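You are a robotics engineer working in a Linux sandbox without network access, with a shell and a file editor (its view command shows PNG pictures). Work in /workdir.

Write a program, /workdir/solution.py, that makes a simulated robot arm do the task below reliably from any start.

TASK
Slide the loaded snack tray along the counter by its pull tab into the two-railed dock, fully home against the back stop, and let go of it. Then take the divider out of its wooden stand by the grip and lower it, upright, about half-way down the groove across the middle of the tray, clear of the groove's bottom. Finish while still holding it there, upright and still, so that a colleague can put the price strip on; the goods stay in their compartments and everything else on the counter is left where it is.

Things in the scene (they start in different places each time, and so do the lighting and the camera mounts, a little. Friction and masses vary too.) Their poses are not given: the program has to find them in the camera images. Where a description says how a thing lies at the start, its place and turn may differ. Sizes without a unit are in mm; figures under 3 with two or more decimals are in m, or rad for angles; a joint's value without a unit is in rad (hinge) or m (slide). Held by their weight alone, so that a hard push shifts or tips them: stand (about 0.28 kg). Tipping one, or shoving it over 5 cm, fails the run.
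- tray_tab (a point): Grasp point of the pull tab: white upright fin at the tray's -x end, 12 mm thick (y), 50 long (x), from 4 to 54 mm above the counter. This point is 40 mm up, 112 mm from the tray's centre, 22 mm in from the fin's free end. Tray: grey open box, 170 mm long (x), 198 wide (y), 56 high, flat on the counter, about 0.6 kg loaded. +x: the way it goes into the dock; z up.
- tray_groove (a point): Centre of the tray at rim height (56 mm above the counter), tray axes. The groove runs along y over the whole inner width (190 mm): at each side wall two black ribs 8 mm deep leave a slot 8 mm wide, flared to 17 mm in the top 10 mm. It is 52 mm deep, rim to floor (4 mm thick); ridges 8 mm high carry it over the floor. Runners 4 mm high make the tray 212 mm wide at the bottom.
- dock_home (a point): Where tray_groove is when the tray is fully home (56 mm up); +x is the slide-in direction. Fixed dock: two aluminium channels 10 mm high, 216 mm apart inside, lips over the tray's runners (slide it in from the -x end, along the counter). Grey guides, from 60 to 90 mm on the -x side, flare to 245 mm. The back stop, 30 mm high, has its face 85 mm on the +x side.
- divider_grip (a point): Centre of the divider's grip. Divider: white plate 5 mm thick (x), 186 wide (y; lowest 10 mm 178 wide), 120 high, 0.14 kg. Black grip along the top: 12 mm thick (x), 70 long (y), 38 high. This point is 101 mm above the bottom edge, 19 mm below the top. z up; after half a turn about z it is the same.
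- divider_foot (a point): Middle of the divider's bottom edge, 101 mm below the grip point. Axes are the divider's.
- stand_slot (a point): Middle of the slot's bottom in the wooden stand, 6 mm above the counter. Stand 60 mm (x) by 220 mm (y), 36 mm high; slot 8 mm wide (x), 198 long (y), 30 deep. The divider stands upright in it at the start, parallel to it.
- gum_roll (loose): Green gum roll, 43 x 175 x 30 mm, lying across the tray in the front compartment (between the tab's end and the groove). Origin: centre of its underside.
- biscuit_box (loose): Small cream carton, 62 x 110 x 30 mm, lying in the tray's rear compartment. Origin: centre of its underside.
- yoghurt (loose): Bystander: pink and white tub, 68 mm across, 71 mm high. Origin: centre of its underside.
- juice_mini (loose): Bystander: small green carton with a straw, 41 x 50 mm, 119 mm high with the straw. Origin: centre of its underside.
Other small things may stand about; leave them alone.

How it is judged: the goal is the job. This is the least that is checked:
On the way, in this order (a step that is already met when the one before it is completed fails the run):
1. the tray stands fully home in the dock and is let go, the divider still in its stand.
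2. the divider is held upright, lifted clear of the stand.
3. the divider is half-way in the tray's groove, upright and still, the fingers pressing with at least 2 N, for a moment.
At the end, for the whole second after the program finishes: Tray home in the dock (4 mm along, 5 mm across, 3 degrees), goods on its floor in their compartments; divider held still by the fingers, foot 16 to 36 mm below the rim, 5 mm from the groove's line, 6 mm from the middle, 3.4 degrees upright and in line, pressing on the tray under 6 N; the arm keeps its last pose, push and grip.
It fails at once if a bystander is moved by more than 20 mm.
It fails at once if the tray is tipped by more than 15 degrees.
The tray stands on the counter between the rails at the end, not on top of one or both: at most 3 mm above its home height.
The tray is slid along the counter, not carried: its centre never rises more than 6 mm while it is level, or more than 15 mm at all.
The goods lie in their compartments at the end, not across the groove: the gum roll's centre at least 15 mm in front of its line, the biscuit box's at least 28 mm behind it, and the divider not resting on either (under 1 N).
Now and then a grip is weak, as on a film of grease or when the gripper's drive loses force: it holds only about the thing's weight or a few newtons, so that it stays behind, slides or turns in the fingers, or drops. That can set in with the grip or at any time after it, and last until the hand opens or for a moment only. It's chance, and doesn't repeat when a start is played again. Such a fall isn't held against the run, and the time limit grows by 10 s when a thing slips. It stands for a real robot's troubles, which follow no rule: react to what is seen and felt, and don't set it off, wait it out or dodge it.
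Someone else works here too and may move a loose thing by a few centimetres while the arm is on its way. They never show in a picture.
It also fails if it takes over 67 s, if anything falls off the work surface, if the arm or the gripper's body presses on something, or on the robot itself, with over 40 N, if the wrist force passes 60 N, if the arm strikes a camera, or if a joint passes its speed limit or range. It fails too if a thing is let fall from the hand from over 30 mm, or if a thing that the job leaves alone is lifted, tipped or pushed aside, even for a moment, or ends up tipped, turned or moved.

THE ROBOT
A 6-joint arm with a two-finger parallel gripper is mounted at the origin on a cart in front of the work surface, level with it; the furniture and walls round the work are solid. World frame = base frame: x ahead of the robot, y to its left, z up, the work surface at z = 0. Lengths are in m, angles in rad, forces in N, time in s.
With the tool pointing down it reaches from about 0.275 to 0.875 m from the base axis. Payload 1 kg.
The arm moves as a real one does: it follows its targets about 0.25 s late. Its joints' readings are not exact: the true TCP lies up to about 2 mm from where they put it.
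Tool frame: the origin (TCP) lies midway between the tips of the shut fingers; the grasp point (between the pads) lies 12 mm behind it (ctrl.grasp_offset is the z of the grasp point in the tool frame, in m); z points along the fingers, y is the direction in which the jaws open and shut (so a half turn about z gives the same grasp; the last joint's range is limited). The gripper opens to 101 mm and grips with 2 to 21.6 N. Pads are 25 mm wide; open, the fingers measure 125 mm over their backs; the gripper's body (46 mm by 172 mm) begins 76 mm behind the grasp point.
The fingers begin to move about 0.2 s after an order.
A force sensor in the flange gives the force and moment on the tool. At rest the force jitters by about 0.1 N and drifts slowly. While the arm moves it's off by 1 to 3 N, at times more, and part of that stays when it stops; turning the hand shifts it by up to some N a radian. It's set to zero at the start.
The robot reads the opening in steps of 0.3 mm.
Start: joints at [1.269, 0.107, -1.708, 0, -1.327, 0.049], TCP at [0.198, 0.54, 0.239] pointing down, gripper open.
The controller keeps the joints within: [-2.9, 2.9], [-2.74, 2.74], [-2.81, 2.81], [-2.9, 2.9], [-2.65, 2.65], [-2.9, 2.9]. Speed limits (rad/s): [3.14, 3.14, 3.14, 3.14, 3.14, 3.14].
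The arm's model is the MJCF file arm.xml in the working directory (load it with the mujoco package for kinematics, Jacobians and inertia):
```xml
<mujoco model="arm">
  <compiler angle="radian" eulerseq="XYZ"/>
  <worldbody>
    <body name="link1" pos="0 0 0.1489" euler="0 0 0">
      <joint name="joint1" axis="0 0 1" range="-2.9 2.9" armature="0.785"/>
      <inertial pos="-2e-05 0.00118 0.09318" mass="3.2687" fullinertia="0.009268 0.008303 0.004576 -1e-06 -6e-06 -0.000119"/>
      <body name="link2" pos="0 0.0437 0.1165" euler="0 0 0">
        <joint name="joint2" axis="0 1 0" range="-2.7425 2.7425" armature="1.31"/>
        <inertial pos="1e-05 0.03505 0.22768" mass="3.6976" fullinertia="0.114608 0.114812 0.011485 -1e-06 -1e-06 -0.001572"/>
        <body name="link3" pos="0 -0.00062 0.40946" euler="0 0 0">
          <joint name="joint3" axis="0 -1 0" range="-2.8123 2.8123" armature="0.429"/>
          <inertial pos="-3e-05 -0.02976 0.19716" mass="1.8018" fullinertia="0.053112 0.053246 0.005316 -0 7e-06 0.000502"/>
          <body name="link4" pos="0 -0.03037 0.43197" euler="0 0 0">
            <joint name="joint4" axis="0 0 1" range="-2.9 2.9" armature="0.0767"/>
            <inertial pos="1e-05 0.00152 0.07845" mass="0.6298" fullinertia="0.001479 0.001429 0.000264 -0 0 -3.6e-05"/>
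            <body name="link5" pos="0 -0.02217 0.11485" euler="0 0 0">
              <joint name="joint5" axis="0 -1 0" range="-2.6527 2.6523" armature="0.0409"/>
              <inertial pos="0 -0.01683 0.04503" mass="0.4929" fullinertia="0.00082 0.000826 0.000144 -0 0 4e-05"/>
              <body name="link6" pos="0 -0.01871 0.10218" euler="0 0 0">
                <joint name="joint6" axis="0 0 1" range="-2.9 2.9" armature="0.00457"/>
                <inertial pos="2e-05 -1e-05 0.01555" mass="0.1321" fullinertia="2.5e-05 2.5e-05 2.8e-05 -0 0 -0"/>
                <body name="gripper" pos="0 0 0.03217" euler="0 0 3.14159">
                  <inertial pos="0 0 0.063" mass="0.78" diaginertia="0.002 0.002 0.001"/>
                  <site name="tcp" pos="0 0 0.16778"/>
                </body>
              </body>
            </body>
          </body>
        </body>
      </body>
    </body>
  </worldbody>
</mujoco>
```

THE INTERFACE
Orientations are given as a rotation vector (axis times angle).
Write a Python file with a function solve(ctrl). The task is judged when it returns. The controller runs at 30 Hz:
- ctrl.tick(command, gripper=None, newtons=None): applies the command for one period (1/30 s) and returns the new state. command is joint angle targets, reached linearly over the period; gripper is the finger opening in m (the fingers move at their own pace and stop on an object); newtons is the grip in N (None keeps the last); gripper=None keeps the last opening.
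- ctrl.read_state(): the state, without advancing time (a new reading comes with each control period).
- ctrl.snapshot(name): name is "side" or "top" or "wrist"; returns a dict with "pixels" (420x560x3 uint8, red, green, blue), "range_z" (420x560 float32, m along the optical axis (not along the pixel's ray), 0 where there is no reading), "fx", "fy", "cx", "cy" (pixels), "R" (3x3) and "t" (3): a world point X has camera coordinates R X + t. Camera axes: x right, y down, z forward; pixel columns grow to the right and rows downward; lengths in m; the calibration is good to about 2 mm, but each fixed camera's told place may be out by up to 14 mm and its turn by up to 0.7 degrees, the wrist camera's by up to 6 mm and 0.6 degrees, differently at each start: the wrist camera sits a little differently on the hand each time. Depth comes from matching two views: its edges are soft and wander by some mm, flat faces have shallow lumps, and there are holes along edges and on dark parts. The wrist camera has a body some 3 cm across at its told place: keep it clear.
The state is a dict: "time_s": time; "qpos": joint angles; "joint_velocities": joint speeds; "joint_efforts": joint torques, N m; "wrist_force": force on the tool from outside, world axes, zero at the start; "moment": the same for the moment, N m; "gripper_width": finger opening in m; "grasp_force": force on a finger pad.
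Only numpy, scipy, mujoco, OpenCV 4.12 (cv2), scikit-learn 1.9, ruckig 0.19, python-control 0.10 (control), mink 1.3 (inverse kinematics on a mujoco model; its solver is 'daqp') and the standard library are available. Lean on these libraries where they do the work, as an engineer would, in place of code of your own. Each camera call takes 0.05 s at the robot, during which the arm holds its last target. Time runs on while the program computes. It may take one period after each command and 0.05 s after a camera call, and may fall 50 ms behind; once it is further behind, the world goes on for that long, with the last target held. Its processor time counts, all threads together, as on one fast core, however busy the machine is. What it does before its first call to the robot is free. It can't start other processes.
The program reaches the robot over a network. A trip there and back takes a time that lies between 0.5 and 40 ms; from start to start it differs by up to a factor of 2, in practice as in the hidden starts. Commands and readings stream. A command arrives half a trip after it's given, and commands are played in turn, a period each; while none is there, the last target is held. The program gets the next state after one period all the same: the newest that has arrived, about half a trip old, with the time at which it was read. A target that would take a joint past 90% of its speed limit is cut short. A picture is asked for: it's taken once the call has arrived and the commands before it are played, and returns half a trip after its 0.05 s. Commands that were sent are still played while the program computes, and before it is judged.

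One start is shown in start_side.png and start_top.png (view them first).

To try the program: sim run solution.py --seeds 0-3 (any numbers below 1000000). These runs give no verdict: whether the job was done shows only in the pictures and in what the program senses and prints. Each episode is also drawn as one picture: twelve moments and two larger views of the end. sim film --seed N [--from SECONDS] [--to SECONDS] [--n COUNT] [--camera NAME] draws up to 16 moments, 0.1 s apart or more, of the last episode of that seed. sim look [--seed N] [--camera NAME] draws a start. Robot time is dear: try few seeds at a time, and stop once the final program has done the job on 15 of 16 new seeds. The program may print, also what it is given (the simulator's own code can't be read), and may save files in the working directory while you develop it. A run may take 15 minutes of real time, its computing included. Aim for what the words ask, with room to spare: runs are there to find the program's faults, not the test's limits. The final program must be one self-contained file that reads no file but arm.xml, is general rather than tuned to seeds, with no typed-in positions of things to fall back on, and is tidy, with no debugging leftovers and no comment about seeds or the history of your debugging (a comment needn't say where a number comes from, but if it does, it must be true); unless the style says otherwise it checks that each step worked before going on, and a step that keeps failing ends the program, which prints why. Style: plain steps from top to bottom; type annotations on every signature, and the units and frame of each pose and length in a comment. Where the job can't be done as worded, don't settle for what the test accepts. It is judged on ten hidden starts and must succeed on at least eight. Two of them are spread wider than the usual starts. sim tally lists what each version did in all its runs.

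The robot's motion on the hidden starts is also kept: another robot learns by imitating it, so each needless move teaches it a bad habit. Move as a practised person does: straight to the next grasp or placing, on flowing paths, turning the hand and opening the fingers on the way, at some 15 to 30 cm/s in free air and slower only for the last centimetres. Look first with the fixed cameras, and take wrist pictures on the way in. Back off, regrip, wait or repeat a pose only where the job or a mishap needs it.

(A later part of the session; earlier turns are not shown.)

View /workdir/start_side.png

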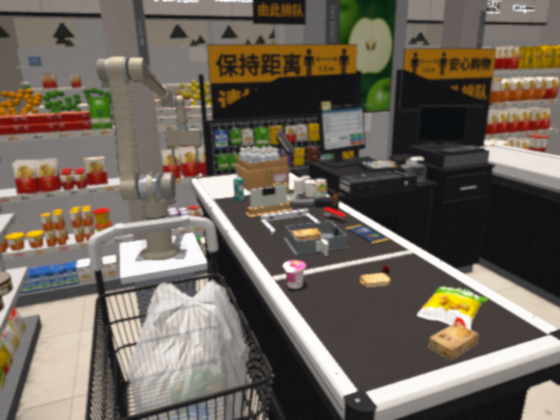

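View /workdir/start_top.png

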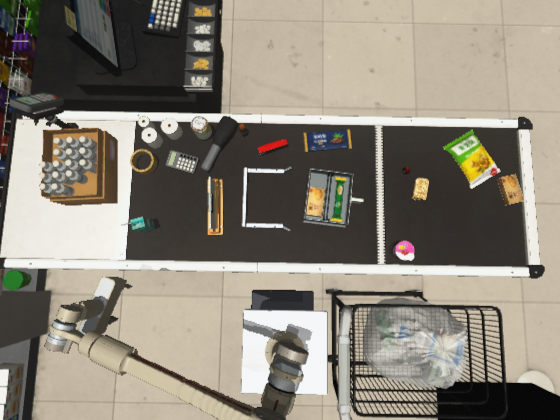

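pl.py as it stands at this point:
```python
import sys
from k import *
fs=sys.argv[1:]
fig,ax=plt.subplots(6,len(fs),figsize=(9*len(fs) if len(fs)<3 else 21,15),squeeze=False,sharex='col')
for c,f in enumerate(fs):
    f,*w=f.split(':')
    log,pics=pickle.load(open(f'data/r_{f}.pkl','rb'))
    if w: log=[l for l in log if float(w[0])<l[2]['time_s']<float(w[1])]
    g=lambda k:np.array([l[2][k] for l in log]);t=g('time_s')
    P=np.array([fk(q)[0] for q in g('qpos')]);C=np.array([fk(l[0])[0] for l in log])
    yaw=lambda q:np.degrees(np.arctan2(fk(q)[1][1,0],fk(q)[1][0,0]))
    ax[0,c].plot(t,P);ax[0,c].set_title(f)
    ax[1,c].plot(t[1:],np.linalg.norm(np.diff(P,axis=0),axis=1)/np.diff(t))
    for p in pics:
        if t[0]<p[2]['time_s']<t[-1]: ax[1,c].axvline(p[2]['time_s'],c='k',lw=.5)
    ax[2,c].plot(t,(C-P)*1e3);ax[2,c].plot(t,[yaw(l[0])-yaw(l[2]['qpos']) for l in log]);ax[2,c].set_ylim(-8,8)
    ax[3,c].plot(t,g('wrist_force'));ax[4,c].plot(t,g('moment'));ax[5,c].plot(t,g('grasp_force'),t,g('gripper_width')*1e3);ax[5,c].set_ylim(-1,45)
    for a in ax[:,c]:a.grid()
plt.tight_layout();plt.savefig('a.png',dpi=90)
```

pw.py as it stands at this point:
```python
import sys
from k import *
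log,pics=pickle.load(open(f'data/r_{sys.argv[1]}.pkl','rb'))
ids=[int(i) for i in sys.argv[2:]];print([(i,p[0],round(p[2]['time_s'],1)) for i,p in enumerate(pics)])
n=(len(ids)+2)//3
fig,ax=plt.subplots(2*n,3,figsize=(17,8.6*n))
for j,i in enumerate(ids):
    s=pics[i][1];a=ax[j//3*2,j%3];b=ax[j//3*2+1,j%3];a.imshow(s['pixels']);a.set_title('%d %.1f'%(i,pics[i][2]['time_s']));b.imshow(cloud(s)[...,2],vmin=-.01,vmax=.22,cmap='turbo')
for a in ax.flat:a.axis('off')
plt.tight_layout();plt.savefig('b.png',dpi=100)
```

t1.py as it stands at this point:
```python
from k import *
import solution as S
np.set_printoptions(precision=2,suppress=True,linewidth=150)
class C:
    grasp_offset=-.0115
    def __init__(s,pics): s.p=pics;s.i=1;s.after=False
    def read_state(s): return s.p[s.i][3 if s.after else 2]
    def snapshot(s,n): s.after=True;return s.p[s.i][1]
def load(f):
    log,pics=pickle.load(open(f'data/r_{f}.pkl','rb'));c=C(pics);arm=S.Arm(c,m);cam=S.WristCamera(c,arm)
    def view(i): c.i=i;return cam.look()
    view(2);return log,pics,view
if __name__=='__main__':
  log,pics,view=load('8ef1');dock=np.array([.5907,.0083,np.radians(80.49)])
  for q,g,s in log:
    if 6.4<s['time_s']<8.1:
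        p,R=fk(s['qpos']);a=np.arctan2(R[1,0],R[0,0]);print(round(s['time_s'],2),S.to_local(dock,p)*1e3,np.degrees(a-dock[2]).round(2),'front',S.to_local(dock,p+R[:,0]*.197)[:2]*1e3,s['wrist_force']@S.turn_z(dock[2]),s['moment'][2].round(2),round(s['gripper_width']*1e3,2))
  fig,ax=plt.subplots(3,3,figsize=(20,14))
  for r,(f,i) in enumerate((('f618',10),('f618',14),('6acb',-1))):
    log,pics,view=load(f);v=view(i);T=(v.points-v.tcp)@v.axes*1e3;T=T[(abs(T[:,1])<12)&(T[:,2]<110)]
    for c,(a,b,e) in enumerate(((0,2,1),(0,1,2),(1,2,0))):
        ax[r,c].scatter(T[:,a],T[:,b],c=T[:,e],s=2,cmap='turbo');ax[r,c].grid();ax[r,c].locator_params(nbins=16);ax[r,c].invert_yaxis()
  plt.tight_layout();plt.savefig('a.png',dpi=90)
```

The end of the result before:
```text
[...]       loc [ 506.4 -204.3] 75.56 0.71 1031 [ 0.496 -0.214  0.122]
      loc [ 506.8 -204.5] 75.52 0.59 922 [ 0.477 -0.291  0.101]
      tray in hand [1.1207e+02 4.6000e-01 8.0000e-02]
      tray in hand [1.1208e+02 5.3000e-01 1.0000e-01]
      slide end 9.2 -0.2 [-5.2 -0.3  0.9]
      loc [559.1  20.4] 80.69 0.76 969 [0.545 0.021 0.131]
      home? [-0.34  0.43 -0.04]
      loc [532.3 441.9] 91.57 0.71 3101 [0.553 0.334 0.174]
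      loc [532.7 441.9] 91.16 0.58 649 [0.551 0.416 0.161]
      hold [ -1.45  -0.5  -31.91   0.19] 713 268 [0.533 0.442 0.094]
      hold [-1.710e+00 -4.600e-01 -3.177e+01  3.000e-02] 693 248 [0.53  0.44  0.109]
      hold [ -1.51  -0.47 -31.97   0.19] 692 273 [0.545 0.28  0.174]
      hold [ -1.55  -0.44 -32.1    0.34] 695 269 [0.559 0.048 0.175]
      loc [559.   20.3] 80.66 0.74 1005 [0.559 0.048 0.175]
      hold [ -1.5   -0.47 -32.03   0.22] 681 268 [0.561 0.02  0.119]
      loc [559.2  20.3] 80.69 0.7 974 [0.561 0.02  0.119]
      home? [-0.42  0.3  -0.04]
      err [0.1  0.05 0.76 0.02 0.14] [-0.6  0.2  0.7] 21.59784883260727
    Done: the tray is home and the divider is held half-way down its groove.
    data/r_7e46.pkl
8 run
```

```bash
cd /workdir; python pl.py bf47:12:16 4619:5:12 2e09:5:11; python pw.py bf47 -3 -2 -1
cat > t7.py <<'E'
from t1 import *
for f in ('4619','2e09','43d3','bf47','d772','cc43','c40a','7e46','8ef1','6acb','f618','195c'):
    log,pics,view=load(f);v=view(2);d,_=S.fit(v,S.DOCK,S.search(v,S.DOCK,S.in_band(v,S.DOCK)*1.,v.tcp*[1,1,0],(.1,.1),np.radians(np.arange(70,110,4)))[0])
    g=next(i for i,l in enumerate(log) if l[2]['grasp_force']>5)
    F=np.array([l[2]['wrist_force'] for l in log]);M=np.array([l[2]['moment'] for l in log]);F=(F-F[g-10:g-1].mean(0))@S.turn_z(d[2]);M=(M-M[g-10:g-1].mean(0))@S.turn_z(d[2])
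    X=np.array([S.to_local(d,fk(l[2]['qpos'])[0]) for l in log]);i=next(i for i in range(g,len(log)) if X[i,0]+.112>-.148)
    Fm=F[i-8:i].mean(0);Mm=M[i-8:i].mean(0);Mc=Mm+np.cross([-.112,0,.196],Fm);N=6+Fm[2]
    C=fk(log[i][0])[0];R=fk(log[i][2]['qpos'])[1]
    print(f,'F',Fm,'CoP',np.array([-Mc[1],Mc[0]])/N*1e3,'y',(X[i,1]*1e3).round(2),'z-zg',((X[i,2]-X[g,2])*1e3).round(2),'axis',np.degrees(R[:,2]@S.turn_z(d[2]))[:2],np.degrees(fk(log[g][2]['qpos'])[1][:,2]@S.turn_z(d[2]))[:2],'yaw',np.degrees(np.arctan2(R[1,0],R[0,0])-d[2]).round(2))
E
python t7.py
```

View /workdir/a.png

View /workdir/b.png

```text
[(0, 'top', 0.0), (1, 'wrist', 0.3), (2, 'wrist', 3.0), (3, 'wrist', 4.0), (4, 'wrist', 4.5), (5, 'wrist', 5.7), (6, 'wrist', 7.9), (7, 'wrist', 10.4), (8, 'wrist', 11.8), (9, 'wrist', 12.2), (10, 'wrist', 13.5), (11, 'wrist', 14.1)]
4619 F [-1.98  1.19  0.69] CoP [ -0.38 -43.16] y -0.22 z-zg 0.01 axis [-0.    0.01] [-0.01 -0.04] yaw 0.07
2e09 F [-2.4  -0.35  1.25] CoP [-7.78  9.12] y -0.15 z-zg -0.01 axis [-0. -0.] [-0.01 -0.04] yaw 0.03
43d3 F [-2.51 -0.1  -0.61] CoP [ 39.51 -14.64] y -0.31 z-zg -0.05 axis [-0.01  0.04] [-0.01 -0.05] yaw 0.07
bf47 F [-2.46 -0.71 -1.53] CoP [76.59  7.23] y -0.21 z-zg -0.37 axis [0.01 0.06] [-0.01 -0.05] yaw 0.02
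d772 F [-2.15  0.31  0.88] CoP [ -5.83 -15.03] y -0.55 z-zg -0.0 axis [-0.01  0.01] [-0.01 -0.06] yaw -0.04
cc43 F [-1.28 -0.59  0.11] CoP [1.84 2.56] y -0.09 z-zg -0.01 axis [-0.01  0.01] [-0.01 -0.03] yaw -0.15
c40a F [-2.33  0.32 -0.14] CoP [ 35.9  -20.94] y -0.48 z-zg -0.02 axis [-0.01 -0.01] [-0.01 -0.04] yaw -0.0
7e46 F [-2.01 -0.35  0.79] CoP [-4.37  6.69] y -0.88 z-zg -0.0 axis [ 0.   -0.02] [-0.01 -0.03] yaw -0.09
8ef1 F [-2.69 -0.38  3.94] CoP [-34.43  12.11] y -1.22 z-zg -0.01 axis [-0.04 -0.08] [-0.01 -0.06] yaw -0.04
6acb F [-3.33  0.07  1.51] CoP [ 3.31 -8.88] y -0.54 z-zg -0.05 axis [-0.05 -0.04] [-0.01 -0.07] yaw -0.02
f618 F [-3.73 -0.26  4.53] CoP [-34.62  15.46] y -1.1 z-zg -0.05 axis [-0.03 -0.07] [-0.   -0.02] yaw 0.02
195c F [-3.6  -0.11  3.35] CoP [-10.84   0.27] y -0.9 z-zg -0.03 axis [-0.04 -0.05] [-0.01 -0.07] yaw -0.06
```

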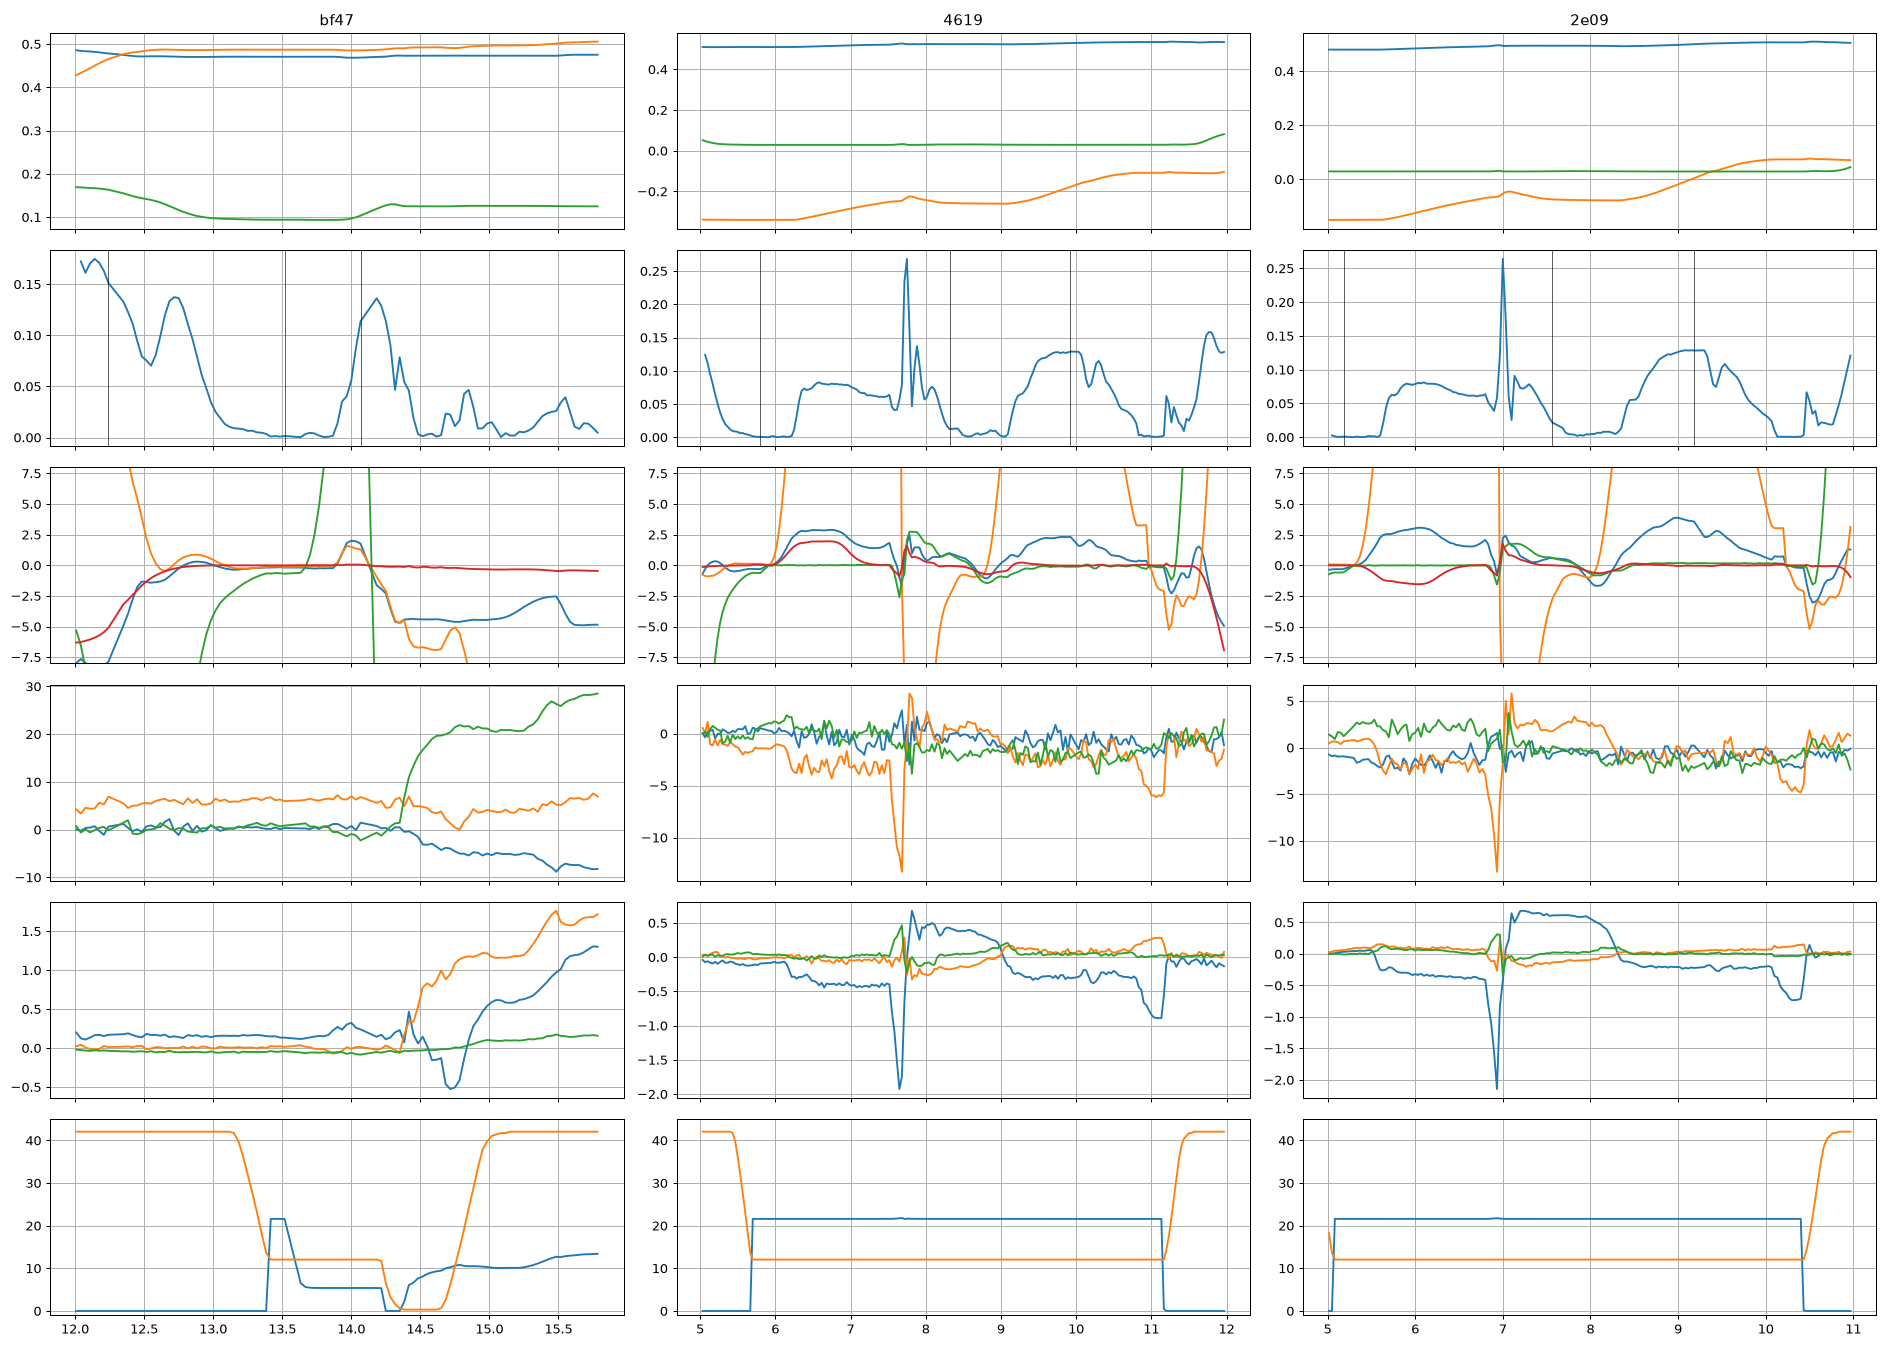

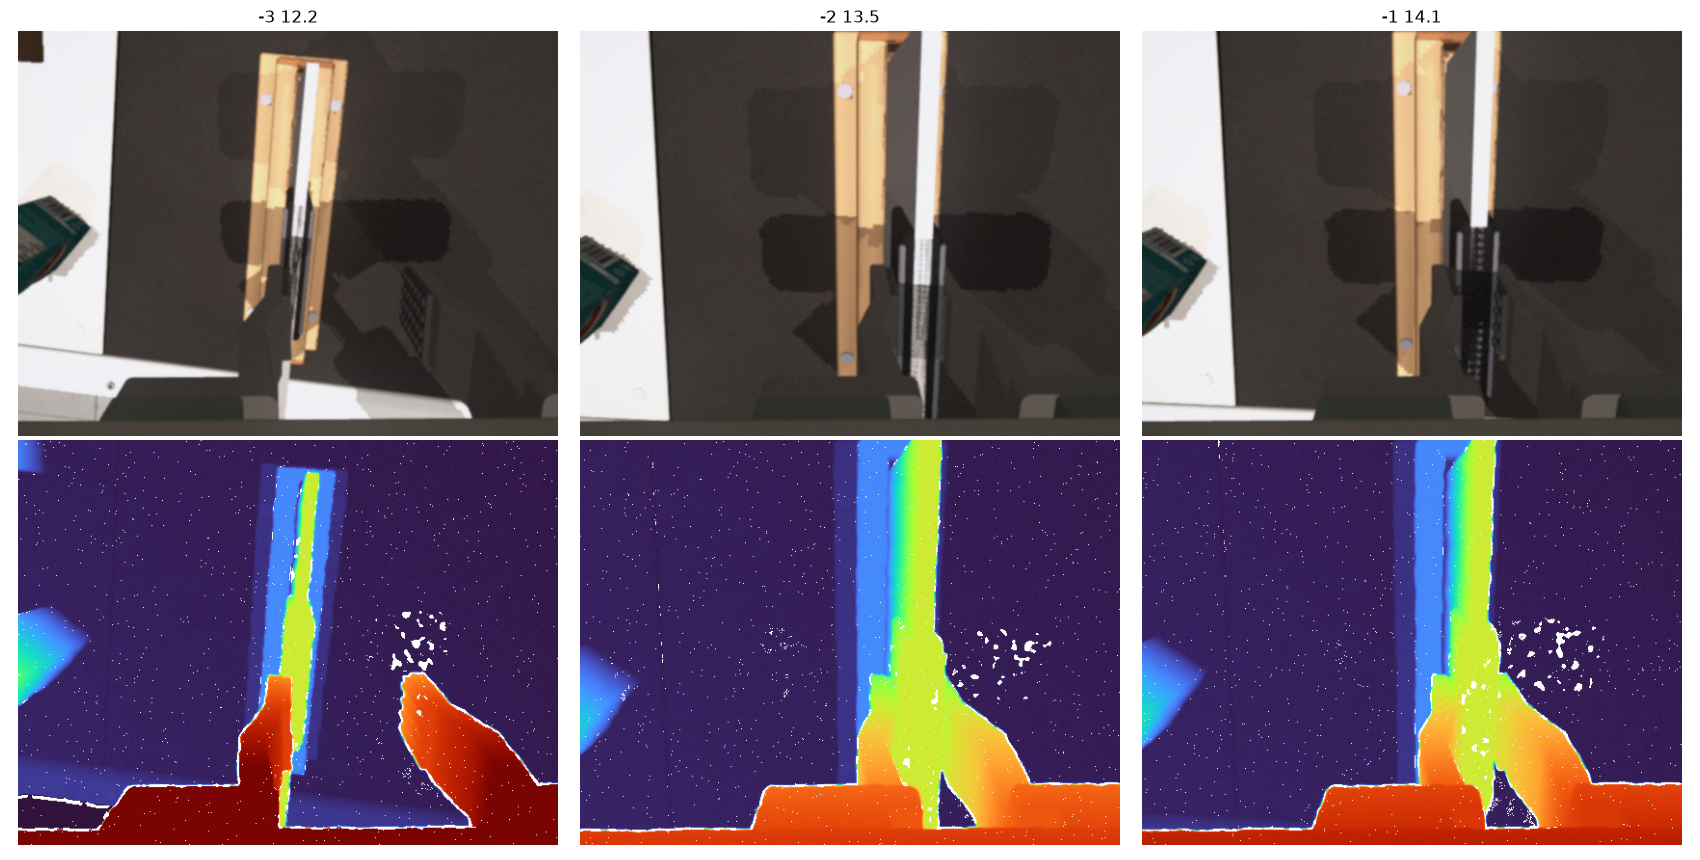

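```bash
cd /workdir; cat > t8.py <<'E'
from t1 import *
import io,contextlib
# survey runs: same tray, many views
for f in (550,605,540):
    log,pics,tr,dk,dv=pickle.load(open(f'data/sv_{f}.pkl','rb'))
    P=[None]+[('w',)+p for p in pics];P[1]=P[2];c=C(P);arm=S.Arm(c,m);cam=S.WristCamera(c,arm)
    for nm,sh,g,ids in(('tray',S.TRAY,tr,(2,3,4,5,6,7)),('dock',S.DOCK,dk,(1,2,7))):
      for i in ids:
        c.i=i+1;v=cam.look();x,_=S.fit(v,sh,np.array(g[1:]));x,_=S.fit(v,sh,x);print(f,nm,i,x[:2]*1e3,np.degrees(x[2]).round(2),'rel',(x[:2]-v.tcp[:2])*1e3,v.tcp[2].round(3),'plane',np.degrees(v.axes[:2,:2]@cam.plane[:2]),(cam.plane[2]*1e3).round(2))
for f in ('4619','2e09','43d3','bf47','d772','cc43','c40a','7e46','8ef1','6acb','f618','195c'):
    log,pics,view=load(f);v=view(3);d,_=S.fit(v,S.TRAY,S.search(v,S.TRAY,S.in_band(v,S.TRAY)*1.,v.tcp*[1,1,0],(.1,.1),np.radians(np.arange(70,110,4)))[0])
    o=[]
    for i in (4,5):
        w=view(i);e,_=S.fit(w,S.TRAY,d);dy=S.relative(d,e)[1];b=S.to_local(d,w.tcp)[0]-S.to_local(d,v.tcp)[0];o+=[dy*1e3,b*1e3,np.degrees(dy/b)]
    print(f,np.array(o))
E
python t8.py
```

```text
550 tray 2 [ 539.68 -197.11] 83.37 rel [ -49.51 -155.16] 0.216 plane [-0.56  0.25] 1.15
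550 tray 3 [ 540.68 -197.22] 83.49 rel [-9.35  2.67] 0.2 plane [-0.5   0.23] 1.11
550 tray 4 [ 540.89 -197.33] 83.43 rel [-5.26 27.98] 0.175 plane [-0.48  0.22] 1.14
550 tray 5 [ 541.37 -197.54] 83.42 rel [ 10.72 112.77] 0.09 plane [-0.48  0.22] 1.14
550 tray 6 [ 541.11 -197.12] 83.37 rel [-8.87  2.87] 0.22 plane [0.09 0.8 ] 1.12
550 tray 7 [ 539.89 -197.22] 83.43 rel [   1.89 -151.86] 0.221 plane [-0.01  0.8 ] 1.12
550 dock 1 [591.03   7.94] 80.34 rel [-8.93  2.86] 0.22 plane [-0.59  0.23] 1.16
550 dock 2 [590.4    2.11] 80.26 rel [ 1.21 44.06] 0.216 plane [-0.56  0.25] 1.15
550 dock 7 [591.37   7.59] 80.4 rel [53.37 52.95] 0.221 plane [-0.   0.8] 1.12
605 tray 2 [ 608.15 -134.63] 97.05 rel [  29.76 -177.36] 0.215 plane [-0.21  0.07] 0.87
605 tray 3 [ 609.65 -134.43] 97.26 rel [4.63 0.42] 0.2 plane [-0.13  0.08] 0.9
605 tray 4 [ 609.75 -134.45] 97.26 rel [-0.05 25.66] 0.175 plane [-0.14  0.06] 0.86
605 tray 5 [ 610.18 -134.47] 97.23 rel [-14.31 110.78] 0.09 plane [-0.14  0.06] 0.86
605 tray 6 [ 609.77 -134.11] 97.21 rel [4.77 0.86] 0.22 plane [-0.12  0.44] 0.91
605 tray 7 [ 608.64 -134.57] 97.13 rel [  35.84 -167.58] 0.222 plane [-0.17  0.47] 0.88
605 dock 1 [571.7   88.36] 98.52 rel [ 1.74 -6.7 ] 0.22 plane [-0.24  0.06] 0.88
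605 dock 2 [572.28  87.48] 98.78 rel [-6.1  44.75] 0.215 plane [-0.21  0.07] 0.86
605 dock 7 [572.15  88.01] 98.59 rel [-0.65 55.  ] 0.222 plane [-0.17  0.46] 0.88
540 tray 2 [529.73 -74.39] 75.42 rel [ -41.76 -160.13] 0.216 plane [0.13 0.22] -1.72
540 tray 3 [531.4  -74.38] 75.57 rel [-8.63  5.51] 0.2 plane [0.21 0.22] -1.74
540 tray 4 [531.5  -74.34] 75.51 rel [-2.3  30.42] 0.175 plane [0.23 0.23] -1.67
540 tray 5 [532.56 -74.6 ] 75.35 rel [ 21.49 113.55] 0.09 plane [0.23 0.23] -1.67
540 tray 6 [531.32 -74.41] 75.51 rel [-8.66  5.58] 0.22 plane [0.02 0.06] -1.77
540 tray 7 [530.04 -74.75] 75.55 rel [ -12.93 -136.34] 0.22 plane [-0.06  0.05] -1.74
540 dock 1 [569.96 139.41] 81.55 rel [-10.     4.35] 0.22 plane [0.12 0.22] -1.73
540 dock 2 [569.64 133.63] 81.5 rel [-1.85 47.89] 0.216 plane [0.13 0.23] -1.72
540 dock 7 [570.68 139.11] 81.52 rel [27.72 77.52] 0.22 plane [-0.05  0.05] -1.74
4619 [  -0.64  -80.53    0.45   -0.96 -102.01    0.54]
2e09 [ -0.74 -78.45   0.54  -1.1  -97.34   0.65]
43d3 [ -0.77 -78.6    0.56  -0.82 -91.71   0.51]
bf47 [  -0.56  -79.64    0.41   -0.32 -102.75    0.18]
d772 [  -0.79  -80.6     0.56   -0.68 -105.36    0.37]
cc43 [ -0.4  -76.34   0.3   -0.36 -87.31   0.24]
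c40a [  -0.54  -81.69    0.38   -0.7  -108.99    0.37]
7e46 [  -0.36  -79.56    0.26   -0.34 -100.24    0.2 ]
8ef1 [  -0.67  -91.87    0.42   -0.73 -121.42    0.34]
6acb [  -0.62  -94.12    0.38   -0.98 -128.46    0.44]
f618 [  -0.97  -91.9     0.61   -1.   -119.75    0.48]
195c [  -0.45  -93.1     0.28   -0.52 -123.22    0.24]
```

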